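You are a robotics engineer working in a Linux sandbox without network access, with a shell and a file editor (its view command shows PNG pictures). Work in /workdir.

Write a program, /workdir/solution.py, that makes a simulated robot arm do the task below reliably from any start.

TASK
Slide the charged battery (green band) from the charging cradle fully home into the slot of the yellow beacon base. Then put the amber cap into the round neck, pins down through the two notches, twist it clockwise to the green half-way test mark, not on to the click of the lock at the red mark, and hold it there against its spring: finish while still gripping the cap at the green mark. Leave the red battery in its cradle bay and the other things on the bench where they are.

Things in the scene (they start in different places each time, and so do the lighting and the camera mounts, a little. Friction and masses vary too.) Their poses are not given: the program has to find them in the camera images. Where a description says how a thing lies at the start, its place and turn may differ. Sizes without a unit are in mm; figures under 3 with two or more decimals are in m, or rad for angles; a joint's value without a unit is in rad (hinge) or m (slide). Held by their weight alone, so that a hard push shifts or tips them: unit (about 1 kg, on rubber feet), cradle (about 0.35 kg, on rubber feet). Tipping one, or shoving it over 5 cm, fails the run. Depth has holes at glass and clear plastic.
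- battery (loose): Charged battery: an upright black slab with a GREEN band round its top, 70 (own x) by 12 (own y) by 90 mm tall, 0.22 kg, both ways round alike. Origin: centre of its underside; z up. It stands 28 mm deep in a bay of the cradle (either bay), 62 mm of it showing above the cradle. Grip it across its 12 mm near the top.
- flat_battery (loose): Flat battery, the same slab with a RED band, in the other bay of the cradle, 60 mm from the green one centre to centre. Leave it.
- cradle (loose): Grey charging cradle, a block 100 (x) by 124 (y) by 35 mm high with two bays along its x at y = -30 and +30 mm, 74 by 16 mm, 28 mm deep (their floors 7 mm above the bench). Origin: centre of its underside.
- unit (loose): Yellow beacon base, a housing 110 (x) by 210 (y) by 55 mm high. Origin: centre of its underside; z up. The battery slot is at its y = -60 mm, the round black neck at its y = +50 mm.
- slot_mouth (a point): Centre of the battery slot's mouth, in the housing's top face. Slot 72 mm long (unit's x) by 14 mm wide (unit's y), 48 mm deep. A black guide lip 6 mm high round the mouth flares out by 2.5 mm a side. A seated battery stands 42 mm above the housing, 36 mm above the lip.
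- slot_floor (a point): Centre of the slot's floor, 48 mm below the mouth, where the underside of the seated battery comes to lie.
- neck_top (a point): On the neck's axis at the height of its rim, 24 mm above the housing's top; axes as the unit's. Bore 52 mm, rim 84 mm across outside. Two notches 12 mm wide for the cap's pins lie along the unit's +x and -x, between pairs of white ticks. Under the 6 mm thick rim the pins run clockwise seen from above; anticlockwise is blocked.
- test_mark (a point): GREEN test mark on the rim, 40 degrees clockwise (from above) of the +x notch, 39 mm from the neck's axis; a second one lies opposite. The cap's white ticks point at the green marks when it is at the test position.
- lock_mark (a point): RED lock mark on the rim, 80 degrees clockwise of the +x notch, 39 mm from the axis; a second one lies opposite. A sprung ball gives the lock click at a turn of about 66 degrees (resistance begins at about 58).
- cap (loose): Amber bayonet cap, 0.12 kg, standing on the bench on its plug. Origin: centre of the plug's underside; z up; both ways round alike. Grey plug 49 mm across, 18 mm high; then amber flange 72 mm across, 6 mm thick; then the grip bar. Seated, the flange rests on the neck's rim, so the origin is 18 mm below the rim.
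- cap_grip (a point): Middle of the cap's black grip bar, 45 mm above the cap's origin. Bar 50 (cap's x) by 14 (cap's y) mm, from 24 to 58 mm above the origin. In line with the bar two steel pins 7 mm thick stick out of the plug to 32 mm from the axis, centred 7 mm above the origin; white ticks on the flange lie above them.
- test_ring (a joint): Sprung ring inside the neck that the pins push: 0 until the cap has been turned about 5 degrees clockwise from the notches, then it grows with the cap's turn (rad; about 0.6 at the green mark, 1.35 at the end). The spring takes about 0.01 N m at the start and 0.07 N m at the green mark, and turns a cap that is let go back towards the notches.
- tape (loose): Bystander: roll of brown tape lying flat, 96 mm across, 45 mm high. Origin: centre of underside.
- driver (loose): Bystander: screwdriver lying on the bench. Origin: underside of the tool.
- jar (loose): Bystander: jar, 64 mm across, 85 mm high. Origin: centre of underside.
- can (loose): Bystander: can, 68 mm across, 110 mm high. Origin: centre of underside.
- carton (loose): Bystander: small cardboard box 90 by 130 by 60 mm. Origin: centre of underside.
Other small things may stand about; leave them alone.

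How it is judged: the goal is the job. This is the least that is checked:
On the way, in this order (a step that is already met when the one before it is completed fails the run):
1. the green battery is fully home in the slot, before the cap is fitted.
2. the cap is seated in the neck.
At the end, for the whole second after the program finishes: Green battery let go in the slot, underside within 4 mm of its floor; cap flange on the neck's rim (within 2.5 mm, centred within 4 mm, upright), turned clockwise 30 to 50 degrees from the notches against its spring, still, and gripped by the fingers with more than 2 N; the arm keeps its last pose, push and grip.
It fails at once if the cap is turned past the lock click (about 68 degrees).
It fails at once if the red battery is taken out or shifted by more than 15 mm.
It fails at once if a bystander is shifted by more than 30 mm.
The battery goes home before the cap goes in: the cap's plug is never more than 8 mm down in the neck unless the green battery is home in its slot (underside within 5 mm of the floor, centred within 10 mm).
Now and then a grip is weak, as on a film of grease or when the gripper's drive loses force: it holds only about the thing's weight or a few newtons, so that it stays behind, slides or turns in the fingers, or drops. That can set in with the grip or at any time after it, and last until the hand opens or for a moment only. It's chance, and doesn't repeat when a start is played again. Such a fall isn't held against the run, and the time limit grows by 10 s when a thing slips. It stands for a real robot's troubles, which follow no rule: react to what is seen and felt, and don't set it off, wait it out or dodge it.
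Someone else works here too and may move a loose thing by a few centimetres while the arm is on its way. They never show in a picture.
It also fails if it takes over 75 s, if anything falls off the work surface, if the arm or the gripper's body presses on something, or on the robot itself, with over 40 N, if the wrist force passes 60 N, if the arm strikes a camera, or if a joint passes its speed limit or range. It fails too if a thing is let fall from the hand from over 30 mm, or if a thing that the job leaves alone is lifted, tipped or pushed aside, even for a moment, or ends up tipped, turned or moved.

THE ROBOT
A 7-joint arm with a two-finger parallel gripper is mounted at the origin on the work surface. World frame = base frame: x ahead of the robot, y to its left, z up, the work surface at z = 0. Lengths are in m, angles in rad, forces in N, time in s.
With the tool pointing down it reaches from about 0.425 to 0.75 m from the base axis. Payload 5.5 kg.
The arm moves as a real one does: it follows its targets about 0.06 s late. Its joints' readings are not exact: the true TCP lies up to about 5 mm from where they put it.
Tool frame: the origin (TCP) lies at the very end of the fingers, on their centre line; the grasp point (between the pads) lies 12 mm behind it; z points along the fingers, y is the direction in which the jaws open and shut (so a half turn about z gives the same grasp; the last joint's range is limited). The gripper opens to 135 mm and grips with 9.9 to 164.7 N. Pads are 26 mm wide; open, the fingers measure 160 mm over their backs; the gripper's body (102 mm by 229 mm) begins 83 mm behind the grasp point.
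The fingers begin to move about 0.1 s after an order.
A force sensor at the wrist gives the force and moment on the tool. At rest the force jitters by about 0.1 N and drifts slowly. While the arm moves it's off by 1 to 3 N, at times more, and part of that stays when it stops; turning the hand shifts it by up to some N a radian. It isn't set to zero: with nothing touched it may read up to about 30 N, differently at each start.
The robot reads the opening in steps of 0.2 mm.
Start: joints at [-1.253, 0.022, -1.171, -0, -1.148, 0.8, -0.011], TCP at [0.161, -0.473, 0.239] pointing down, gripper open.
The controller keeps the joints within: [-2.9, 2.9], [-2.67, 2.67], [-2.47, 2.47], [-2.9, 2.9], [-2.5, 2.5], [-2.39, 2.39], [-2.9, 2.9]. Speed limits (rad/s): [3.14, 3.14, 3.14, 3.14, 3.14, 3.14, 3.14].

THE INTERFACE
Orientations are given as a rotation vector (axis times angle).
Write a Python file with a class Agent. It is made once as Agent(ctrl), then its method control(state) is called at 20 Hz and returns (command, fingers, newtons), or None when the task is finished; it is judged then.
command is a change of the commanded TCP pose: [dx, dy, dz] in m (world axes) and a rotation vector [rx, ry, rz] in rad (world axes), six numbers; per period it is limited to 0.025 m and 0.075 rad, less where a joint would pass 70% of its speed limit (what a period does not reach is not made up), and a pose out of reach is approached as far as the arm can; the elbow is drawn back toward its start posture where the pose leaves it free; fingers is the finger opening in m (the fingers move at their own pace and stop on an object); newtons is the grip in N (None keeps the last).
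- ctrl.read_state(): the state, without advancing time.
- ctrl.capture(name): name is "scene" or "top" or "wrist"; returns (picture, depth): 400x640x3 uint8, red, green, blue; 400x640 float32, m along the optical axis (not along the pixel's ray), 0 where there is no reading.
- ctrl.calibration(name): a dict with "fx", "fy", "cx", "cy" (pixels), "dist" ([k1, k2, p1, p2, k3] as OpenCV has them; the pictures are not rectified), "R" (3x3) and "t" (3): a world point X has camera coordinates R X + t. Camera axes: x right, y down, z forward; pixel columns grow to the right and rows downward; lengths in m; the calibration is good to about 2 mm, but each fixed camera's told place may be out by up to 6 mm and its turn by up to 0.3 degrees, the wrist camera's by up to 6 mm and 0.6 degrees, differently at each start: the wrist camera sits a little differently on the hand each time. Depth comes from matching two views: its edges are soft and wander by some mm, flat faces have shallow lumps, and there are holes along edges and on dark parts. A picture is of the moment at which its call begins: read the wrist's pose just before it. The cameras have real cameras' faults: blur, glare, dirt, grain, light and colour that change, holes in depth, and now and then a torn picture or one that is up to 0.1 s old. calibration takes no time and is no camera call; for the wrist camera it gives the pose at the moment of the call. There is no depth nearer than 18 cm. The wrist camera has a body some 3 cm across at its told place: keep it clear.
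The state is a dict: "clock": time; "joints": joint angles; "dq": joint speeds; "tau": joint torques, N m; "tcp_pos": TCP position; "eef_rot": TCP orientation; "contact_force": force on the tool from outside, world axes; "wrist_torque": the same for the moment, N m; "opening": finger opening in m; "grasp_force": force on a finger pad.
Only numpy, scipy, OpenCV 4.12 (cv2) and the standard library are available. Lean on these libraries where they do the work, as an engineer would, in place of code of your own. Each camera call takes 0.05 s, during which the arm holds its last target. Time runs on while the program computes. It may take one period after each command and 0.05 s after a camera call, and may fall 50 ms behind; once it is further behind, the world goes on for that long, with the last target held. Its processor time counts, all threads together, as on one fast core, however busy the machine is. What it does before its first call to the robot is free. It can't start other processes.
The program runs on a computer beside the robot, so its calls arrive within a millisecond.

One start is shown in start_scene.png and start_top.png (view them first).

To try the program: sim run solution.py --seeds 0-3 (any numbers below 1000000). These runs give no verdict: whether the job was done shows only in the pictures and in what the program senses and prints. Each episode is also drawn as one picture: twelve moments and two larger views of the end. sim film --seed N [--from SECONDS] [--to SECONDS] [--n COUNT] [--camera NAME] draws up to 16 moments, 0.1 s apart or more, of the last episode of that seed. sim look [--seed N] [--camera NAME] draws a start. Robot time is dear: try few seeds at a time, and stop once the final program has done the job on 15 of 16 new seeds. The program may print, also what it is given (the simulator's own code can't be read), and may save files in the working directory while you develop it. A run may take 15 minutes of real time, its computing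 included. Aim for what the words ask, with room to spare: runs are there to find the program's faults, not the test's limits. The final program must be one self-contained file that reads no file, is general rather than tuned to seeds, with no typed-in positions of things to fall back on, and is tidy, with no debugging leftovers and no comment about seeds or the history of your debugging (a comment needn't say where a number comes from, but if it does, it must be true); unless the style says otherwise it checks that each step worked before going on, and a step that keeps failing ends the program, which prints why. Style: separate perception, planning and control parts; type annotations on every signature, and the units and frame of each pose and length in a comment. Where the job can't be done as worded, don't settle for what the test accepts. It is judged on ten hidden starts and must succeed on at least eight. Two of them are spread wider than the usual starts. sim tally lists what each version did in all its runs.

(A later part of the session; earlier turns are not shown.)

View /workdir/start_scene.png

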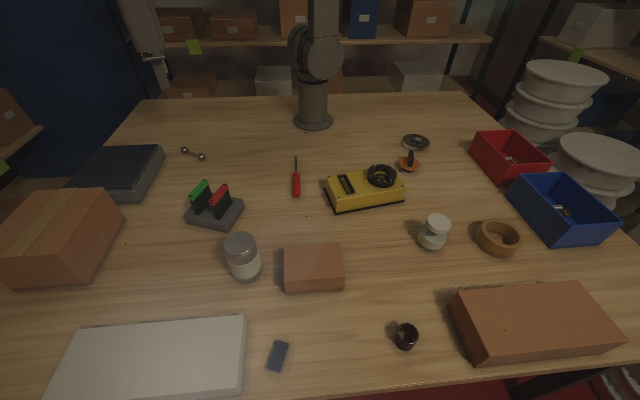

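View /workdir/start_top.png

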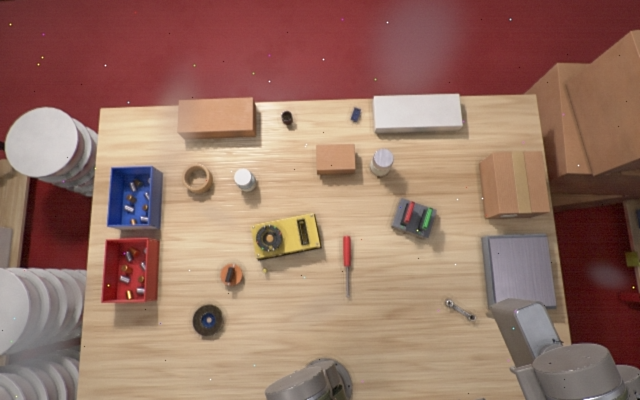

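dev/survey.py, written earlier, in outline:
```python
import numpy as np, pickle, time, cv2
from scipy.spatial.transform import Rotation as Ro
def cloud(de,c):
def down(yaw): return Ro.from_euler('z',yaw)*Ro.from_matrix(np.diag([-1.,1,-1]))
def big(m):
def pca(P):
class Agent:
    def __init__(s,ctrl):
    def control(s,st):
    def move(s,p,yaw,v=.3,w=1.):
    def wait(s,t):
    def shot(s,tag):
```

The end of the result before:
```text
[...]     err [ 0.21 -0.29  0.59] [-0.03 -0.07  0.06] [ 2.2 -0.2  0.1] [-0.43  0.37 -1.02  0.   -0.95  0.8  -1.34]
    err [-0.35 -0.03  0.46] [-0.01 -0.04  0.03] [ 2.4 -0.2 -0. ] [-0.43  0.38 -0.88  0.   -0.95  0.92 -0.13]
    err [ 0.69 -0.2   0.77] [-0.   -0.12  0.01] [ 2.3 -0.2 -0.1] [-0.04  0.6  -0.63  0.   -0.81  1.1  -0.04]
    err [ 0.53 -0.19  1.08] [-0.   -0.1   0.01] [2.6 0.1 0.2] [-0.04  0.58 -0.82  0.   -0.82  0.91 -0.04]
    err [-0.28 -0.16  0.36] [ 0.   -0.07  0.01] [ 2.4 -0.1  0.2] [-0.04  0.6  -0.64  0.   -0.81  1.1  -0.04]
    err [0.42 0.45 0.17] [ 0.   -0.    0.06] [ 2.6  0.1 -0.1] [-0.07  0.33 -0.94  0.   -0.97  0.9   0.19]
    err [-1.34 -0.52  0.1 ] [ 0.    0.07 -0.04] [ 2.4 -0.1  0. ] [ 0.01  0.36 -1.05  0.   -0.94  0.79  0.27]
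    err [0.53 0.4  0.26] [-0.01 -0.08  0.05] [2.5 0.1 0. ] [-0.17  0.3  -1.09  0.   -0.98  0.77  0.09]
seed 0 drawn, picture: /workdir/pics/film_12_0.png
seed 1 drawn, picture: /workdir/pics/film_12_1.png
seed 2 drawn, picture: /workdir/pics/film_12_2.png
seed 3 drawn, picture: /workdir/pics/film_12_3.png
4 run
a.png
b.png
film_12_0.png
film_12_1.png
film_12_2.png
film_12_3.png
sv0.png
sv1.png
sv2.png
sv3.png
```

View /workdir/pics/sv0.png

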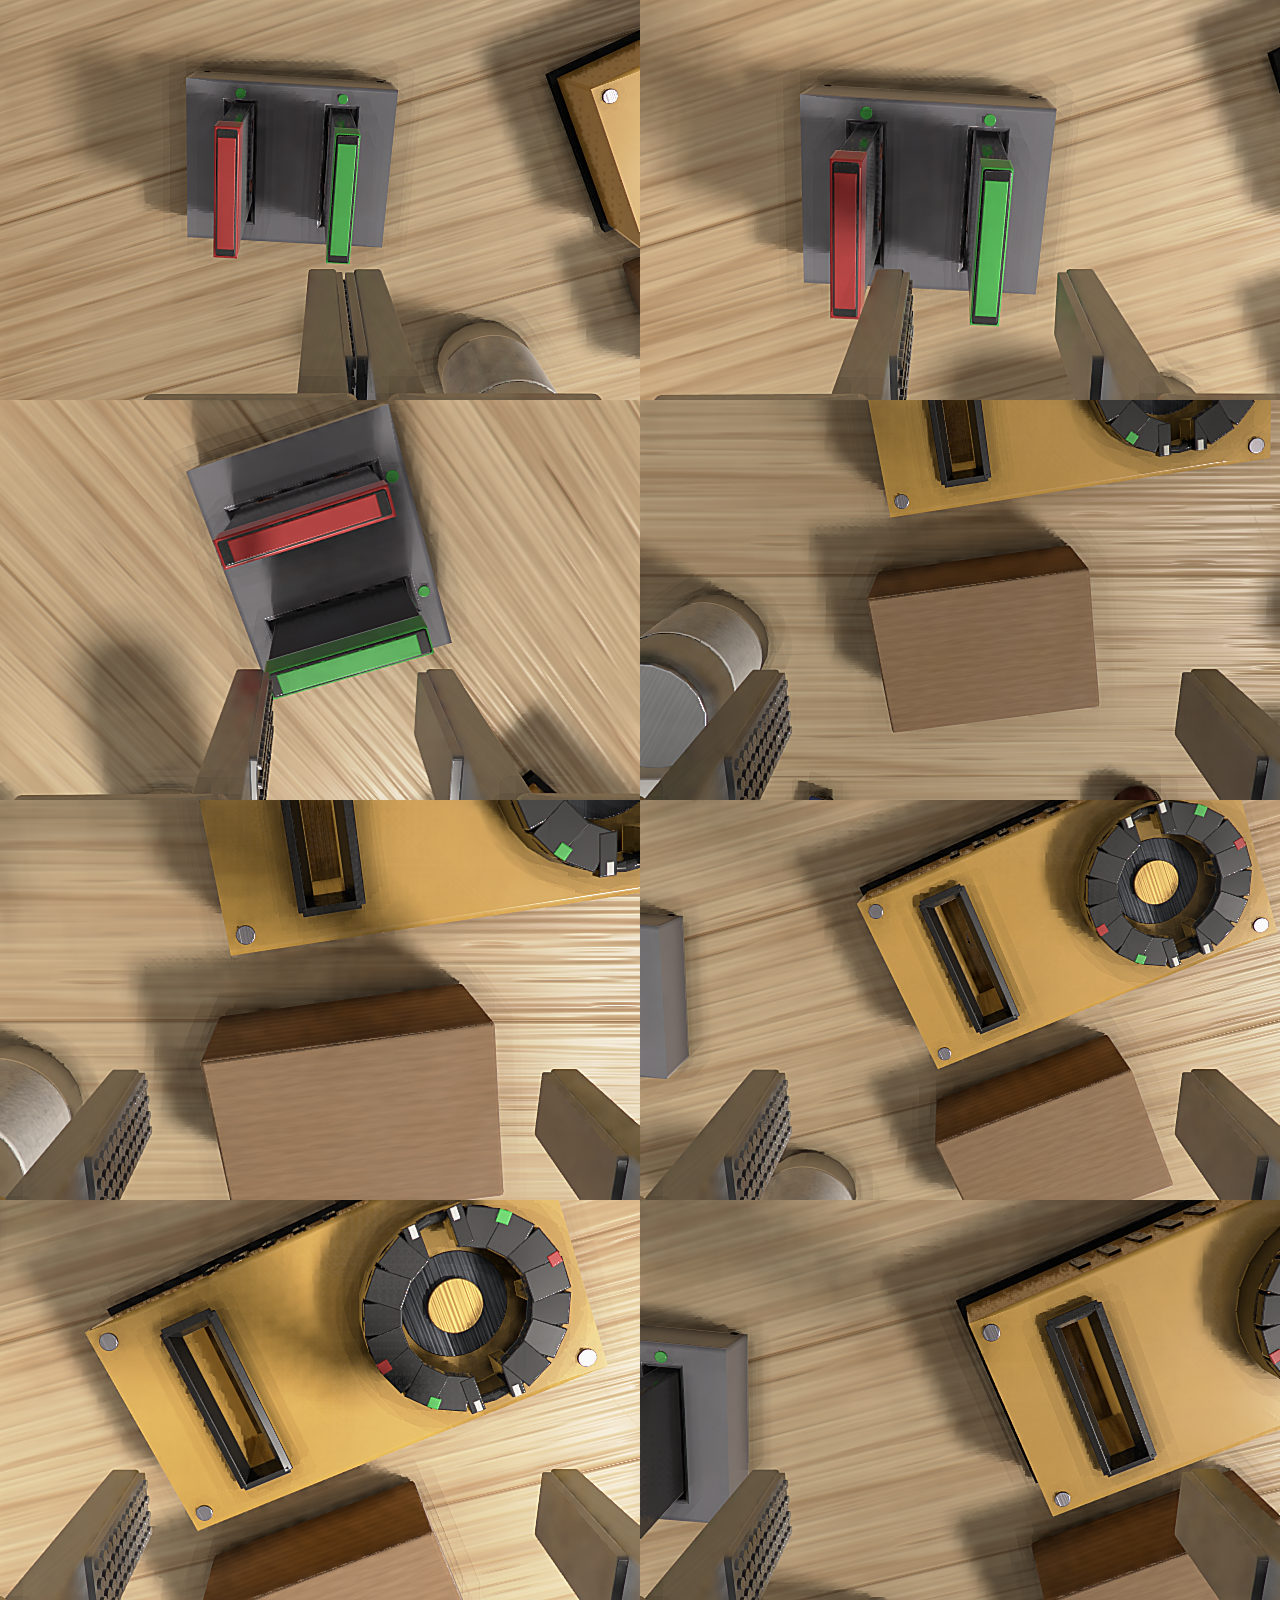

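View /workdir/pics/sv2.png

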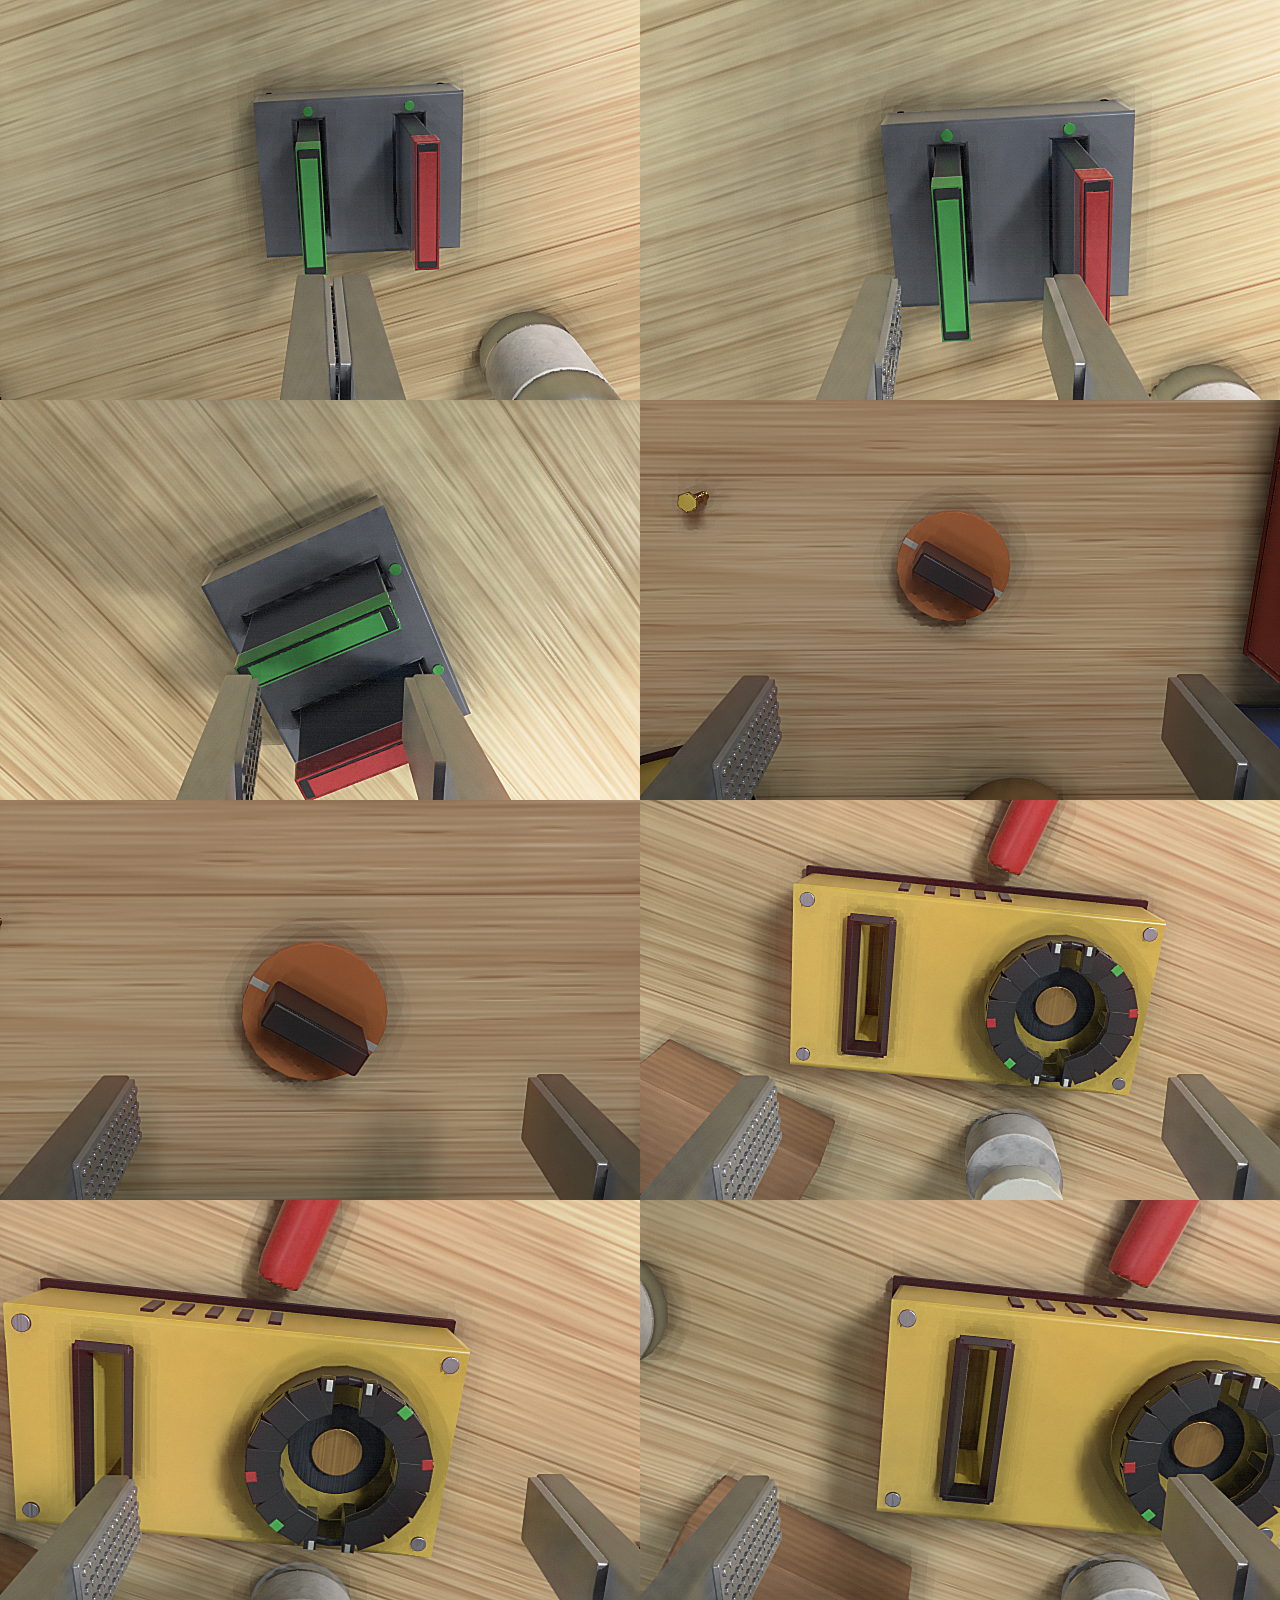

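```bash
cd /workdir; cat > dev/v4.py <<'E'
import pickle,glob,cv2,numpy as np,sys
np.set_printoptions(precision=2,suppress=True,linewidth=170)
fs=sorted(glob.glob('data/sv_*'))
D=[pickle.load(open(f,'rb')) for f in fs]
def g(k,tag): return [s for s in D[k][0] if s[0]==tag][0]
def crop(k,tag,u,v,w=213,h=200): return cv2.resize(g(k,tag)[1][v:v+h,u:u+w,::-1],None,fx=3,fy=3,interpolation=cv2.INTER_CUBIC)
cv2.imwrite('pics/a.png',np.vstack([np.hstack([crop(0,'bat',230,135),crop(2,'bat_rot',210,150)]),np.hstack([crop(2,'cap',210,110),crop(2,'neck',235,155)])]))
def dv(x,lo,hi): return cv2.applyColorMap(np.clip((x-lo)/(hi-lo)*255,0,255).astype('u1'),cv2.COLORMAP_TURBO)*(x>0)[...,None]
sys.path.insert(0,'dev'); from survey import cloud
o=[]
for k,t in [(0,'bat'),(2,'cap'),(2,'neck'),(2,'closed')]:
    s=g(k,t); o.append(dv(np.where(s[2]>0,cloud(s[2],s[3])[...,2]+1,0),.99,1.12 if t!='closed' else 1.23))
o+= [g(1,'neck')[1][...,::-1],g(3,'neck')[1][...,::-1],g(1,'cap')[1][...,::-1],g(3,'bat')[1][...,::-1]]
cv2.imwrite('pics/b.png',np.vstack([np.hstack(o[i:i+2]) for i in range(0,8,2)]))
for st,p,r in D[1][1][50:135:2]: print(round(st['clock'],2),p*1e3,(st['tcp_pos']-p)*1e3,st['contact_force'],st['opening'],st['grasp_force'])
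print([ (round(l[0]['clock'],2),round(l[0]['opening'],4),round(l[0]['grasp_force'],1)) for l in D[1][1][:45:2]])
E
python3 dev/v4.py
```

View /workdir/pics/a.png

View /workdir/pics/b.png

```text
2.98 [ 460.11 -228.82  200.59] [-3.72 -2.43  1.16] [ 1.93  4.41 -9.42] 0.00039 0.0
3.08 [ 463.64 -225.94  200.15] [-2.18 -1.78  0.92] [ 2.33  5.42 -9.43] 0.00039 0.0
3.18 [ 464.86 -224.94  200.  ] [-0.78 -0.94  0.62] [ 1.95  4.75 -9.95] 0.00039 0.0
3.28 [ 464.86 -224.94  200.  ] [-0.27 -0.68  0.51] [ 1.47  4.49 -9.66] 0.00039 0.0
3.38 [ 464.86 -224.94  200.  ] [-0.23 -0.7   0.53] [ 1.52  4.59 -9.78] 0.00039 0.0
3.48 [ 464.86 -224.94  200.  ] [-0.17 -0.73  0.54] [ 1.53  4.64 -9.55] 0.00039 0.0
3.58 [ 464.86 -224.94  200.  ] [-0.15 -0.74  0.54] [ 1.56  4.51 -9.58] 0.00039 0.0
3.73 [ 464.86 -224.94  187.11] [-0.55 -0.56 11.83] [ 1.01  4.88 -3.97] 0.00039 0.0
3.83 [ 464.86 -224.94  160.58] [-1.07 -0.28 17.52] [ 2.41  4.35 -8.09] 0.01287 0.0
3.93 [ 464.86 -224.94  138.6 ] [-1.17 -0.22 13.1 ] [  1.1    5.12 -12.74] 0.032175 0.0
4.03 [ 464.86 -224.94  135.  ] [-1.21 -0.2   3.06] [  1.15   4.95 -11.87] 0.047189999999999996 0.0
4.13 [ 464.86 -224.94  135.  ] [-0.66 -0.48  1.51] [ 1.79  4.17 -9.49] 0.049725 0.0
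4.23 [ 464.86 -224.94  135.  ] [-0.41 -0.61  0.82] [ 1.8   4.52 -9.57] 0.04992 0.0
4.33 [ 464.86 -224.94  135.  ] [-0.48 -0.57  0.1 ] [ 1.57  4.69 -9.71] 0.04992 0.0
4.48 [ 464.86 -224.94  135.  ] [-0.43 -0.23 -0.59] [ 1.62  4.84 -9.8 ] 0.04992 0.0
4.58 [ 464.86 -224.94  135.  ] [-0.23  0.22 -0.84] [ 1.81  4.7  -9.76] 0.04992 0.0
4.68 [ 464.86 -224.94  135.  ] [-0.11  0.16 -0.31] [ 1.34  3.98 -9.2 ] 0.04992 0.0
4.78 [ 464.86 -224.94  135.  ] [-0.06  0.14 -0.11] [ 1.44  4.3  -9.81] 0.04992 0.0
4.88 [ 464.86 -224.94  135.  ] [-0.06  0.13 -0.1 ] [ 1.85  4.15 -9.36] 0.04992 0.0
4.98 [ 464.86 -224.94  135.  ] [-0.06  0.14 -0.1 ] [ 2.21  4.36 -9.38] 0.04992 0.0
5.08 [ 464.86 -224.94  135.  ] [-0.06  0.14 -0.1 ] [  1.72   4.22 -10.2 ] 0.04992 0.0
5.18 [ 464.86 -224.94  135.  ] [-0.05  0.14 -0.1 ] [  1.72   3.39 -10.01] 0.04992 0.0
5.28 [ 464.86 -224.94  135.  ] [-0.06  0.14 -0.1 ] [ 2.2   3.78 -9.86] 0.04992 0.0
5.38 [ 464.86 -224.94  135.  ] [-0.06  0.13 -0.1 ] [ 1.82  4.3  -9.65] 0.04992 0.0
5.48 [ 464.86 -224.94  135.  ] [-0.06  0.14 -0.1 ] [ 1.71  3.53 -9.53] 0.04992 0.0
5.58 [ 464.86 -224.94  135.  ] [ 0.27 -0.03 -0.05] [ 1.89  3.78 -9.24] 0.04992 0.0
5.68 [ 464.86 -224.94  135.  ] [ 0.4  -0.09 -0.02] [ 2.5   4.19 -9.02] 0.04992 0.0
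5.78 [ 464.86 -224.94  135.  ] [ 0.39 -0.09 -0.03] [ 2.36  3.1  -9.22] 0.04992 0.0
5.88 [ 464.86 -224.94  135.  ] [ 0.4  -0.09 -0.02] [ 2.3   3.23 -9.08] 0.04992 0.0
5.98 [ 464.86 -224.94  135.  ] [ 0.39 -0.09 -0.02] [ 2.53  3.88 -9.26] 0.04992 0.0
6.08 [ 464.86 -224.94  135.  ] [ 0.39 -0.09 -0.02] [ 2.39  4.06 -9.78] 0.04992 0.0
6.18 [ 464.86 -224.94  135.  ] [ 0.39 -0.09 -0.03] [ 2.27  3.64 -9.37] 0.04992 0.0
6.28 [ 464.86 -224.94  135.  ] [ 0.4  -0.09 -0.02] [ 2.12  3.66 -9.75] 0.04992 0.0
6.38 [ 464.86 -224.94  135.  ] [ 0.39 -0.09 -0.02] [ 2.41  3.71 -9.73] 0.04992 0.0
6.48 [ 464.86 -224.94  135.  ] [ 0.53 -0.16 -0.  ] [ 2.37  3.57 -9.73] 0.04992 0.0
6.58 [ 464.86 -224.94  135.  ] [ 0.85 -0.32  0.06] [ 2.51  3.68 -9.58] 0.04992 0.0
6.73 [ 464.86 -224.94  135.15] [ 0.85 -0.32 -0.09] [ 2.48  3.64 -9.55] 0.04992 0.0
6.83 [ 464.86 -224.94  136.28] [ 0.85 -0.32 -1.23] [ 2.38  3.59 -9.45] 0.04992 0.0
6.93 [ 464.86 -224.94  138.41] [ 0.63 -0.2  -3.24] [  2.18   3.85 -10.05] 0.04992 0.0
7.03 [ 464.86 -224.94  141.42] [ 0.52 -0.15 -4.18] [ 2.63  3.15 -9.67] 0.04992 0.0
7.13 [ 464.86 -224.94  145.16] [ 1.12 -0.45 -4.69] [ 1.83  3.94 -9.25] 0.04992 0.0
7.23 [ 464.86 -224.94  149.5 ] [ 1.84 -0.81 -5.06] [  2.13   4.56 -10.  ] 0.04992 0.0
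7.33 [ 464.86 -224.94  154.31] [ 2.58 -1.18 -5.33] [ 2.75  3.42 -9.83] 0.04992 0.0
[(0.0, 0.1351, 0.0), (0.58, 0.1351, 0.0), (0.68, 0.1227, 0.0), (0.78, 0.1033, 0.0), (0.88, 0.0833, 0.0), (0.98, 0.0632, 0.0), (1.08, 0.0429, 0.0), (1.18, 0.0228, 0.0), (1.28, 0.0047, 0.0), (1.38, 0.0006, 0.0), (1.48, 0.0004, 0.0), (1.58, 0.0004, 0.0), (1.68, 0.0004, 0.0), (1.78, 0.0004, 0.0), (1.88, 0.0004, 0.0), (1.98, 0.0004, 0.0), (2.08, 0.0004, 0.0), (2.18, 0.0004, 0.0), (2.28, 0.0004, 0.0), (2.38, 0.0004, 0.0), (2.48, 0.0004, 0.0), (2.58, 0.0004, 0.0), (2.68, 0.0004, 0.0)]
```

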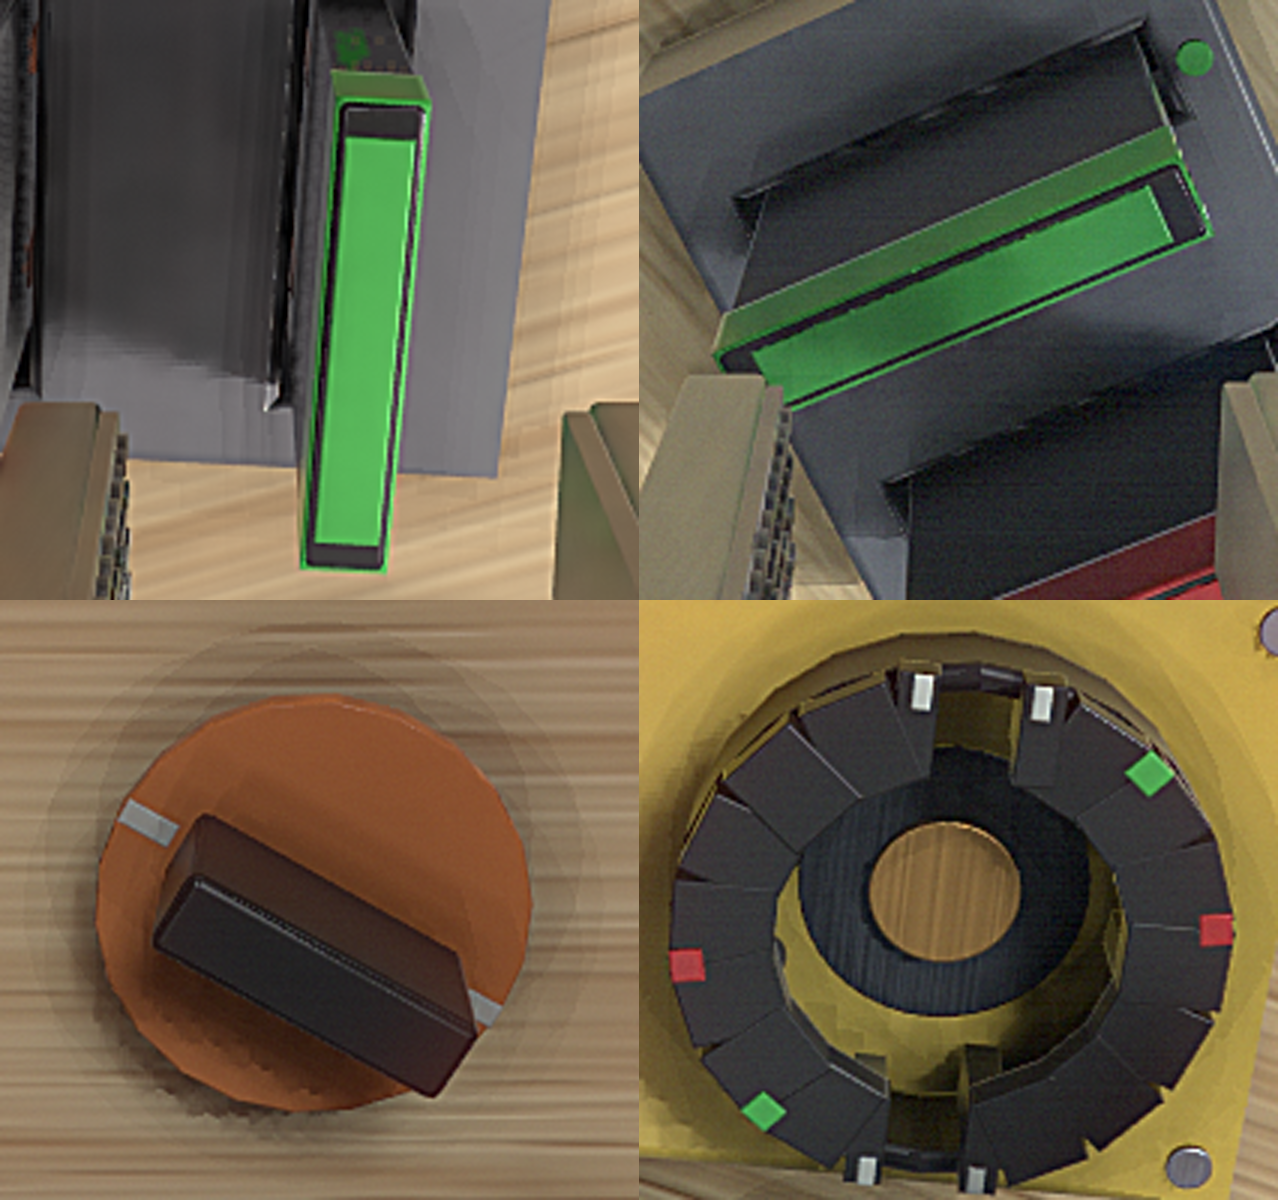

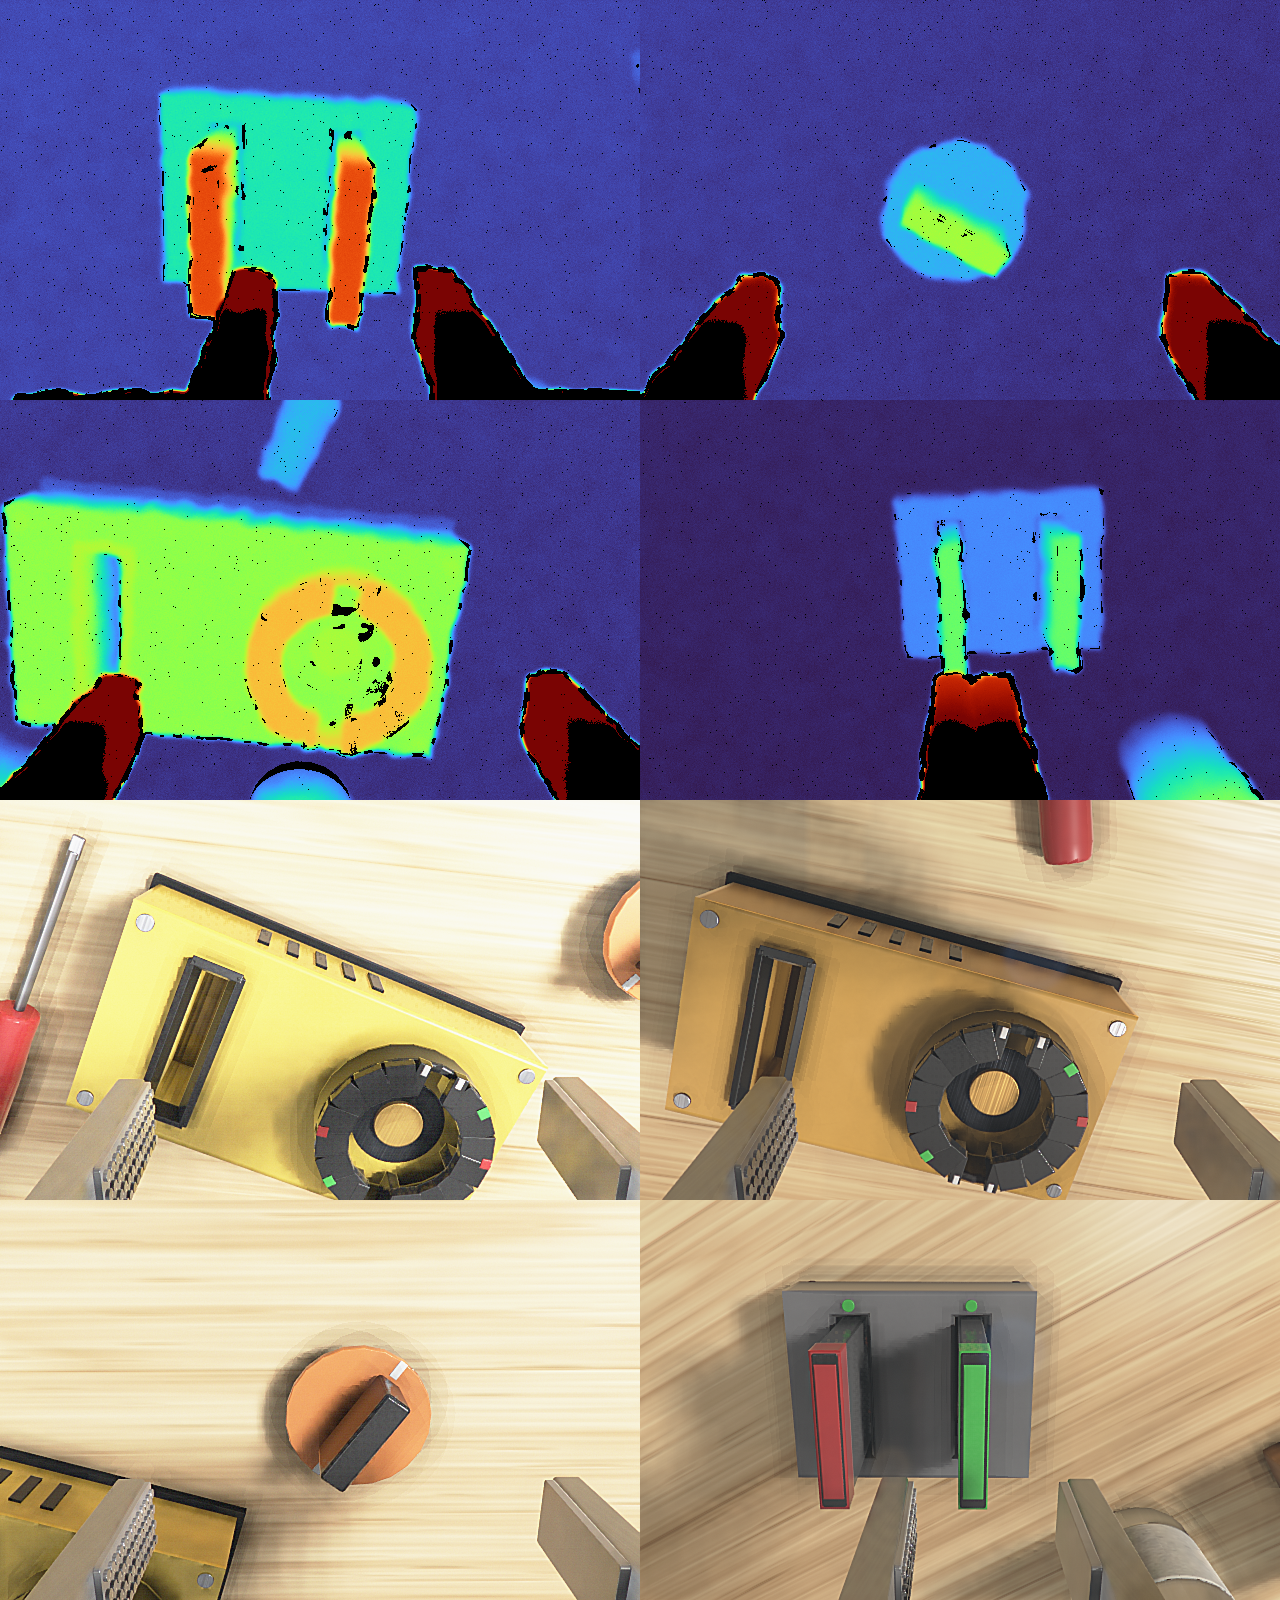

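```bash
cd /workdir; cat > dev/v5.py <<'E'
import pickle,glob,cv2,numpy as np,sys
from scipy.optimize import least_squares
np.set_printoptions(precision=2,suppress=True,linewidth=170)
sys.path.insert(0,'dev'); from survey import cloud
D=[pickle.load(open(f,'rb')) for f in sorted(glob.glob('data/sv_*'))]
def g(k,tag): return [s for s in D[k][0] if s[0]==tag][0]
def K(c): return np.array([[c['fx'],0,c['cx']],[0,c['fy'],c['cy']],[0,0,1]])
def proj(c,P): return cv2.projectPoints(P.reshape(-1,3),cv2.Rodrigues(c['R'])[0],c['t'],K(c),c['dist'])[0].reshape(*P.shape[:-1],2)
def back(c,uv,z):
    r=np.c_[cv2.undistortPoints(np.array(uv,float).reshape(-1,1,2),K(c),c['dist'])[:,0],np.ones(len(uv))]@c['R']; o=-c['R'].T@c['t']
    return o+r*((z-o[2])/r[:,2])[:,None]
def plane(P):
    A=np.c_[P[:,:2]-P[:,:2].mean(0),np.ones(len(P))]; k=np.ones(len(P),bool)
    for i in range(4):
        w=np.linalg.lstsq(A[k],P[k,2],rcond=None)[0]; r=P[:,2]-A@w; k=abs(r)<max(.001,2*r[k].std())
    return np.r_[np.degrees(w[:2]),w[2]*1e3,r[k].std()*1e3]
out=[]
for k in range(4):
  for tag in ['bat','bat_rot','unit','neck','slot']:
    _,im,de,c,st=g(k,tag); X=cloud(de,c); z=X[...,2]; ok=de>0
    pb=plane(X[ok&(abs(z)<.012)][::7]); print(k,tag,'bench',pb,end=' ')
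    f=im.astype('f4'); gr=f[...,1]-np.maximum(f[...,0],f[...,2]); rd=f[...,0]-np.maximum(f[...,1],f[...,2])
    if tag[:3]=='bat':
        m=cv2.morphologyEx((gr>.5*np.percentile(gr,99.5)).astype('u1'),cv2.MORPH_OPEN,np.ones((7,7)))
        n,l,s,_=cv2.connectedComponentsWithStats(m); m=l==1+np.argmax(s[1:,4]); zz=np.median(z[m&ok]); v,u=np.nonzero(m)
        P=back(c,np.c_[u,v],zz); print('top',zz*1e3-pb[2],cv2.minAreaRect((P[:,:2]*1e3).astype('f4')));continue
    pt=plane(X[ok&(abs(z-pb[2]/1e3-.055)<.005)][::3]); zr=np.median(z[ok&(abs(z-pb[2]/1e3-.079)<.004)]); print('top',pt,'rim',zr*1e3)
    if tag=='slot':continue
    n,l,s,cen=cv2.connectedComponentsWithStats((gr>.5*np.percentile(gr,99.97)).astype('u1')); i=1+np.argsort(-s[1:,4])[:2]
    G=back(c,cen[i],zr); d=G[0]-G[1]; print('   green dist',np.linalg.norm(d)*1e3)
    a=(np.arctan2(d[1],d[0])+np.radians(40)+np.pi/2)%np.pi-np.pi/2; o=G.mean(0); ex=np.array([np.cos(a),np.sin(a),0]); ey=np.array([-ex[1],ex[0],0])
    if tag=='neck':
      t=[]
      for zz,(y0,y1) in [(zr,(-.05,.05)),(pt[2]/1e3+.001,(-.16,.06))]:
        xs,ys=np.meshgrid(np.arange(-.06,.06,.00025),np.arange(y0,y1,.00025),indexing='ij'); P=o+xs[...,None]*ex+ys[...,None]*ey; P[...,2]=zz
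        oi=cv2.remap(im,proj(c,P).astype('f4'),None,cv2.INTER_LINEAR); t.append(oi[...,::-1])
        ff=oi.astype('f4'); F=ff[...,2]-.55*ff[...,1] if y0<-.1 else ff.min(2)
        thr=8 if y0<-.1 else .75*np.percentile(F,99.7)
        n,l,s,cen=cv2.connectedComponentsWithStats(cv2.morphologyEx((F>thr).astype('u1'),cv2.MORPH_OPEN,np.ones((5,5))))
        for j in range(1,n):
            p=(-60+cen[j,1]/4,y0*1e3+cen[j,0]/4)
            if 60<s[j,4]<1500 and abs(p[0])>33: print('      ',np.array(p),s[j,2:4]/4)
      out.append(np.hstack(t))
cv2.imwrite('pics/a.png',np.vstack(out[:3]))
E
python3 dev/v5.py
```

View /workdir/pics/a.png

```text
0 bat bench [-0.34 -0.06 -0.69  0.61] top 97.9452003326375 ((573.1170654296875, -254.5752410888672), (9.253838539123535, 60.15803527832031), 69.5881118774414)
0 bat_rot bench [-0.12  0.23 -0.73  0.6 ] top 97.90793427334698 ((573.9794921875, -256.2158203125), (9.501310348510742, 60.30977249145508), 69.5303955078125)
0 unit bench [-0.38 -0.22 -0.45  0.69] top [ 1.14 -0.05 55.98  0.98] rim 78.30026050159837
   green dist 78.36481827546719
0 neck bench [-0.37 -0.26 -0.54  0.63] top [ 0.67 -0.02 55.36  0.95] rim 78.46613289188448
   green dist 78.54919823226113
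       [-38.75  -8.5 ] [2.25 4.75]
       [-38.88   8.5 ] [2.25 4.5 ]
       [37.21 39.43] [7.   7.25]
       [38.88 -8.5 ] [2.25 4.5 ]
       [38.97  8.6 ] [2.5 5. ]
       [45.65 46.71] [6.25 3.  ]
       [55.42 42.42] [16.   3.5]
       [56.13 25.26] [7.75 2.  ]
       [56.89 31.  ] [3.25 1.5 ]
       [58.   38.57] [11.5   2.75]
       [59.21 47.08] [5.25 1.5 ]
       [59.41 35.36] [4.75 1.  ]
       [ -47.18 -147.34] [8.5  8.25]
       [  46.74 -147.08] [8.75 8.25]
0 slot bench [-0.36 -0.17 -0.41  0.63] top [-0.15 -0.19 54.56  0.7 ] rim 77.78022032538678
1 bat bench [-0.03 -0.05  1.55  0.61] top 97.11498274063777 ((459.9168701171875, -221.11659240722656), (60.08011245727539, 9.285914421081543), 25.74187469482422)
1 bat_rot bench [0.01 0.52 1.43 0.6 ] top 97.22490313380753 ((458.3212890625, -221.73196411132812), (59.940547943115234, 9.396965026855469), 25.71470832824707)
1 unit bench [-0.3  -0.48  2.27  0.68] top [-0.33 -0.36 56.94  0.72] rim 79.81473257622258
   green dist 77.73076934540455
1 neck bench [-0.26 -0.52  1.82  0.62] top [-0.23 -0.45 56.68  0.63] rim 79.64424832331069
   green dist 77.93314709519899
       [-59.62 -33.5 ] [4.25 1.  ]
       [-53.74  33.94] [6.5 6.5]
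       [-38.77   8.56] [2.75 5.25]
       [-38.65  -8.17] [2.5 5. ]
       [ 39.66 -48.69] [3.25 2.5 ]
       [ 40.92 -43.44] [14.25  5.25]
       [ 45.26 -41.12] [23.  10.5]
       [ -59.16 -145.41] [3.5  2.25]
       [ -58.4  -126.49] [3.25 3.5 ]
       [ -58.58 -119.93] [4.25 3.25]
       [ -58.66 -112.42] [7.5 3.5]
       [-59.39 -94.69] [6.25 1.5 ]
       [-59.4  -80.38] [6.25 1.5 ]
       [-58.28 -72.67] [2.5 3.5]
       [-59.39 -66.52] [5.75 1.5 ]
       [-58.01 -59.67] [7.5  3.75]
       [-59.39 -52.5 ] [5.25 1.5 ]
       [-58.13 -46.27] [5.75 4.  ]
       [ -57.68 -141.59] [3.5 2.5]
       [ -57.86 -133.  ] [3.75 2.5 ]
       [-50.55  50.69] [2. 3.]
       [-47.15  45.89] [8.   8.75]
       [-46.73 -89.85] [2.5 2. ]
       [-39.55 -70.12] [2.   2.25]
       [-35.61 -20.08] [3.75 4.5 ]
       [  46.36 -146.64] [8.5 8.5]
1 slot bench [-0.3  -0.42  1.85  0.62] top [-0.31 -0.38 56.19  0.61] rim 79.42136614409824
2 bat bench [-0.29  0.1  -3.58  0.61] top 98.21454716269562 ((486.7693786621094, -282.28631591796875), (8.929422378540039, 60.236488342285156), 75.80857849121094)
2 bat_rot bench [-0.19  0.34 -3.62  0.6 ] top 98.25128747625816 ((490.6322326660156, -279.0829162597656), (9.144147872924805, 59.931644439697266), 75.73603057861328)
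2 unit bench [-0.27 -0.08 -4.07  0.69] top [ 0.64 -0.   51.94  1.01] rim 75.28985041051102
   green dist 78.7683190803674
2 neck bench [-0.25 -0.14 -3.65  0.64] top [-0.23 -0.05 52.03  0.63] rim 75.75724219661154
   green dist 78.9063872722013
       [-53.28  41.27] [6.25 6.75]
       [-39.02  -8.58] [2.75 5.25]
       [-39.11   8.62] [2.5 5. ]
       [39.11 -8.49] [2.25 5.  ]
       [38.85  8.62] [2.  3.5]
       [40.91 32.  ] [3.25 1.5 ]
       [46.24 41.71] [17.75  6.5 ]
       [45.02 47.41] [4.5 2.5]
       [48.23 17.99] [4.5  2.25]
       [56.01 27.53] [12.5   4.75]
       [57.41 -0.87] [16.25  6.  ]
       [58.93 37.26] [7.   2.25]
       [-59.21 -91.89] [7. 2.]
       [-59.23 -77.81] [6. 2.]
       [-59.29 -63.21] [6.5  1.75]
       [-59.28 -49.03] [6.25 1.75]
       [-59.26 -34.8 ] [5.75 1.75]
       [-47.7   47.11] [8.   8.25]
       [ -47.18 -148.2 ] [8.75 8.5 ]
       [-39.23  11.86] [3.25 3.5 ]
       [46.61 47.14] [8. 8.]
       [  47.13 -147.68] [8.25 8.5 ]
2 slot bench [-0.28 -0.02 -3.81  0.64] top [-0.25  0.02 51.85  0.63] rim 75.78521905512243
3 bat bench [-0.3   0.46 -6.22  0.62] top 98.64891987316153 ((620.9942626953125, -228.670166015625), (8.919135093688965, 59.448768615722656), 60.10222244262695)
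3 bat_rot bench [-0.61  0.44 -6.39  0.61] top 98.84437970093367 ((619.254638671875, -224.54940795898438), (8.992371559143066, 60.07975387573242), 59.75908660888672)
3 unit bench [-0.53  0.32 -6.48  0.68] top [-0.4   0.4  49.84  0.68] rim 73.76949787811046
   green dist 79.00628499323447
3 neck bench [-0.53  0.26 -5.4   0.64] top [-0.41  0.35 49.78  0.63] rim 73.82861489197194
   green dist 78.91832363475073
       [-54.31  38.59] [7.   6.25]
       [-38.88  -8.75] [2.25 5.  ]
       [-39.    8.5] [2.25 4.75]
       [39.24 -8.49] [2.25 4.75]
       [39.03  8.58] [2.25 4.5 ]
       [-53.5    0.51] [11.  2.]
       [ -46.97 -148.56] [8.75 8.75]
       [46.5  47.33] [8.75 8.75]
       [  47.24 -147.65] [9.   8.75]
3 slot bench [-0.53  0.38 -6.01  0.63] top [-0.52  0.41 50.25  0.61] rim 74.33604003139722
```

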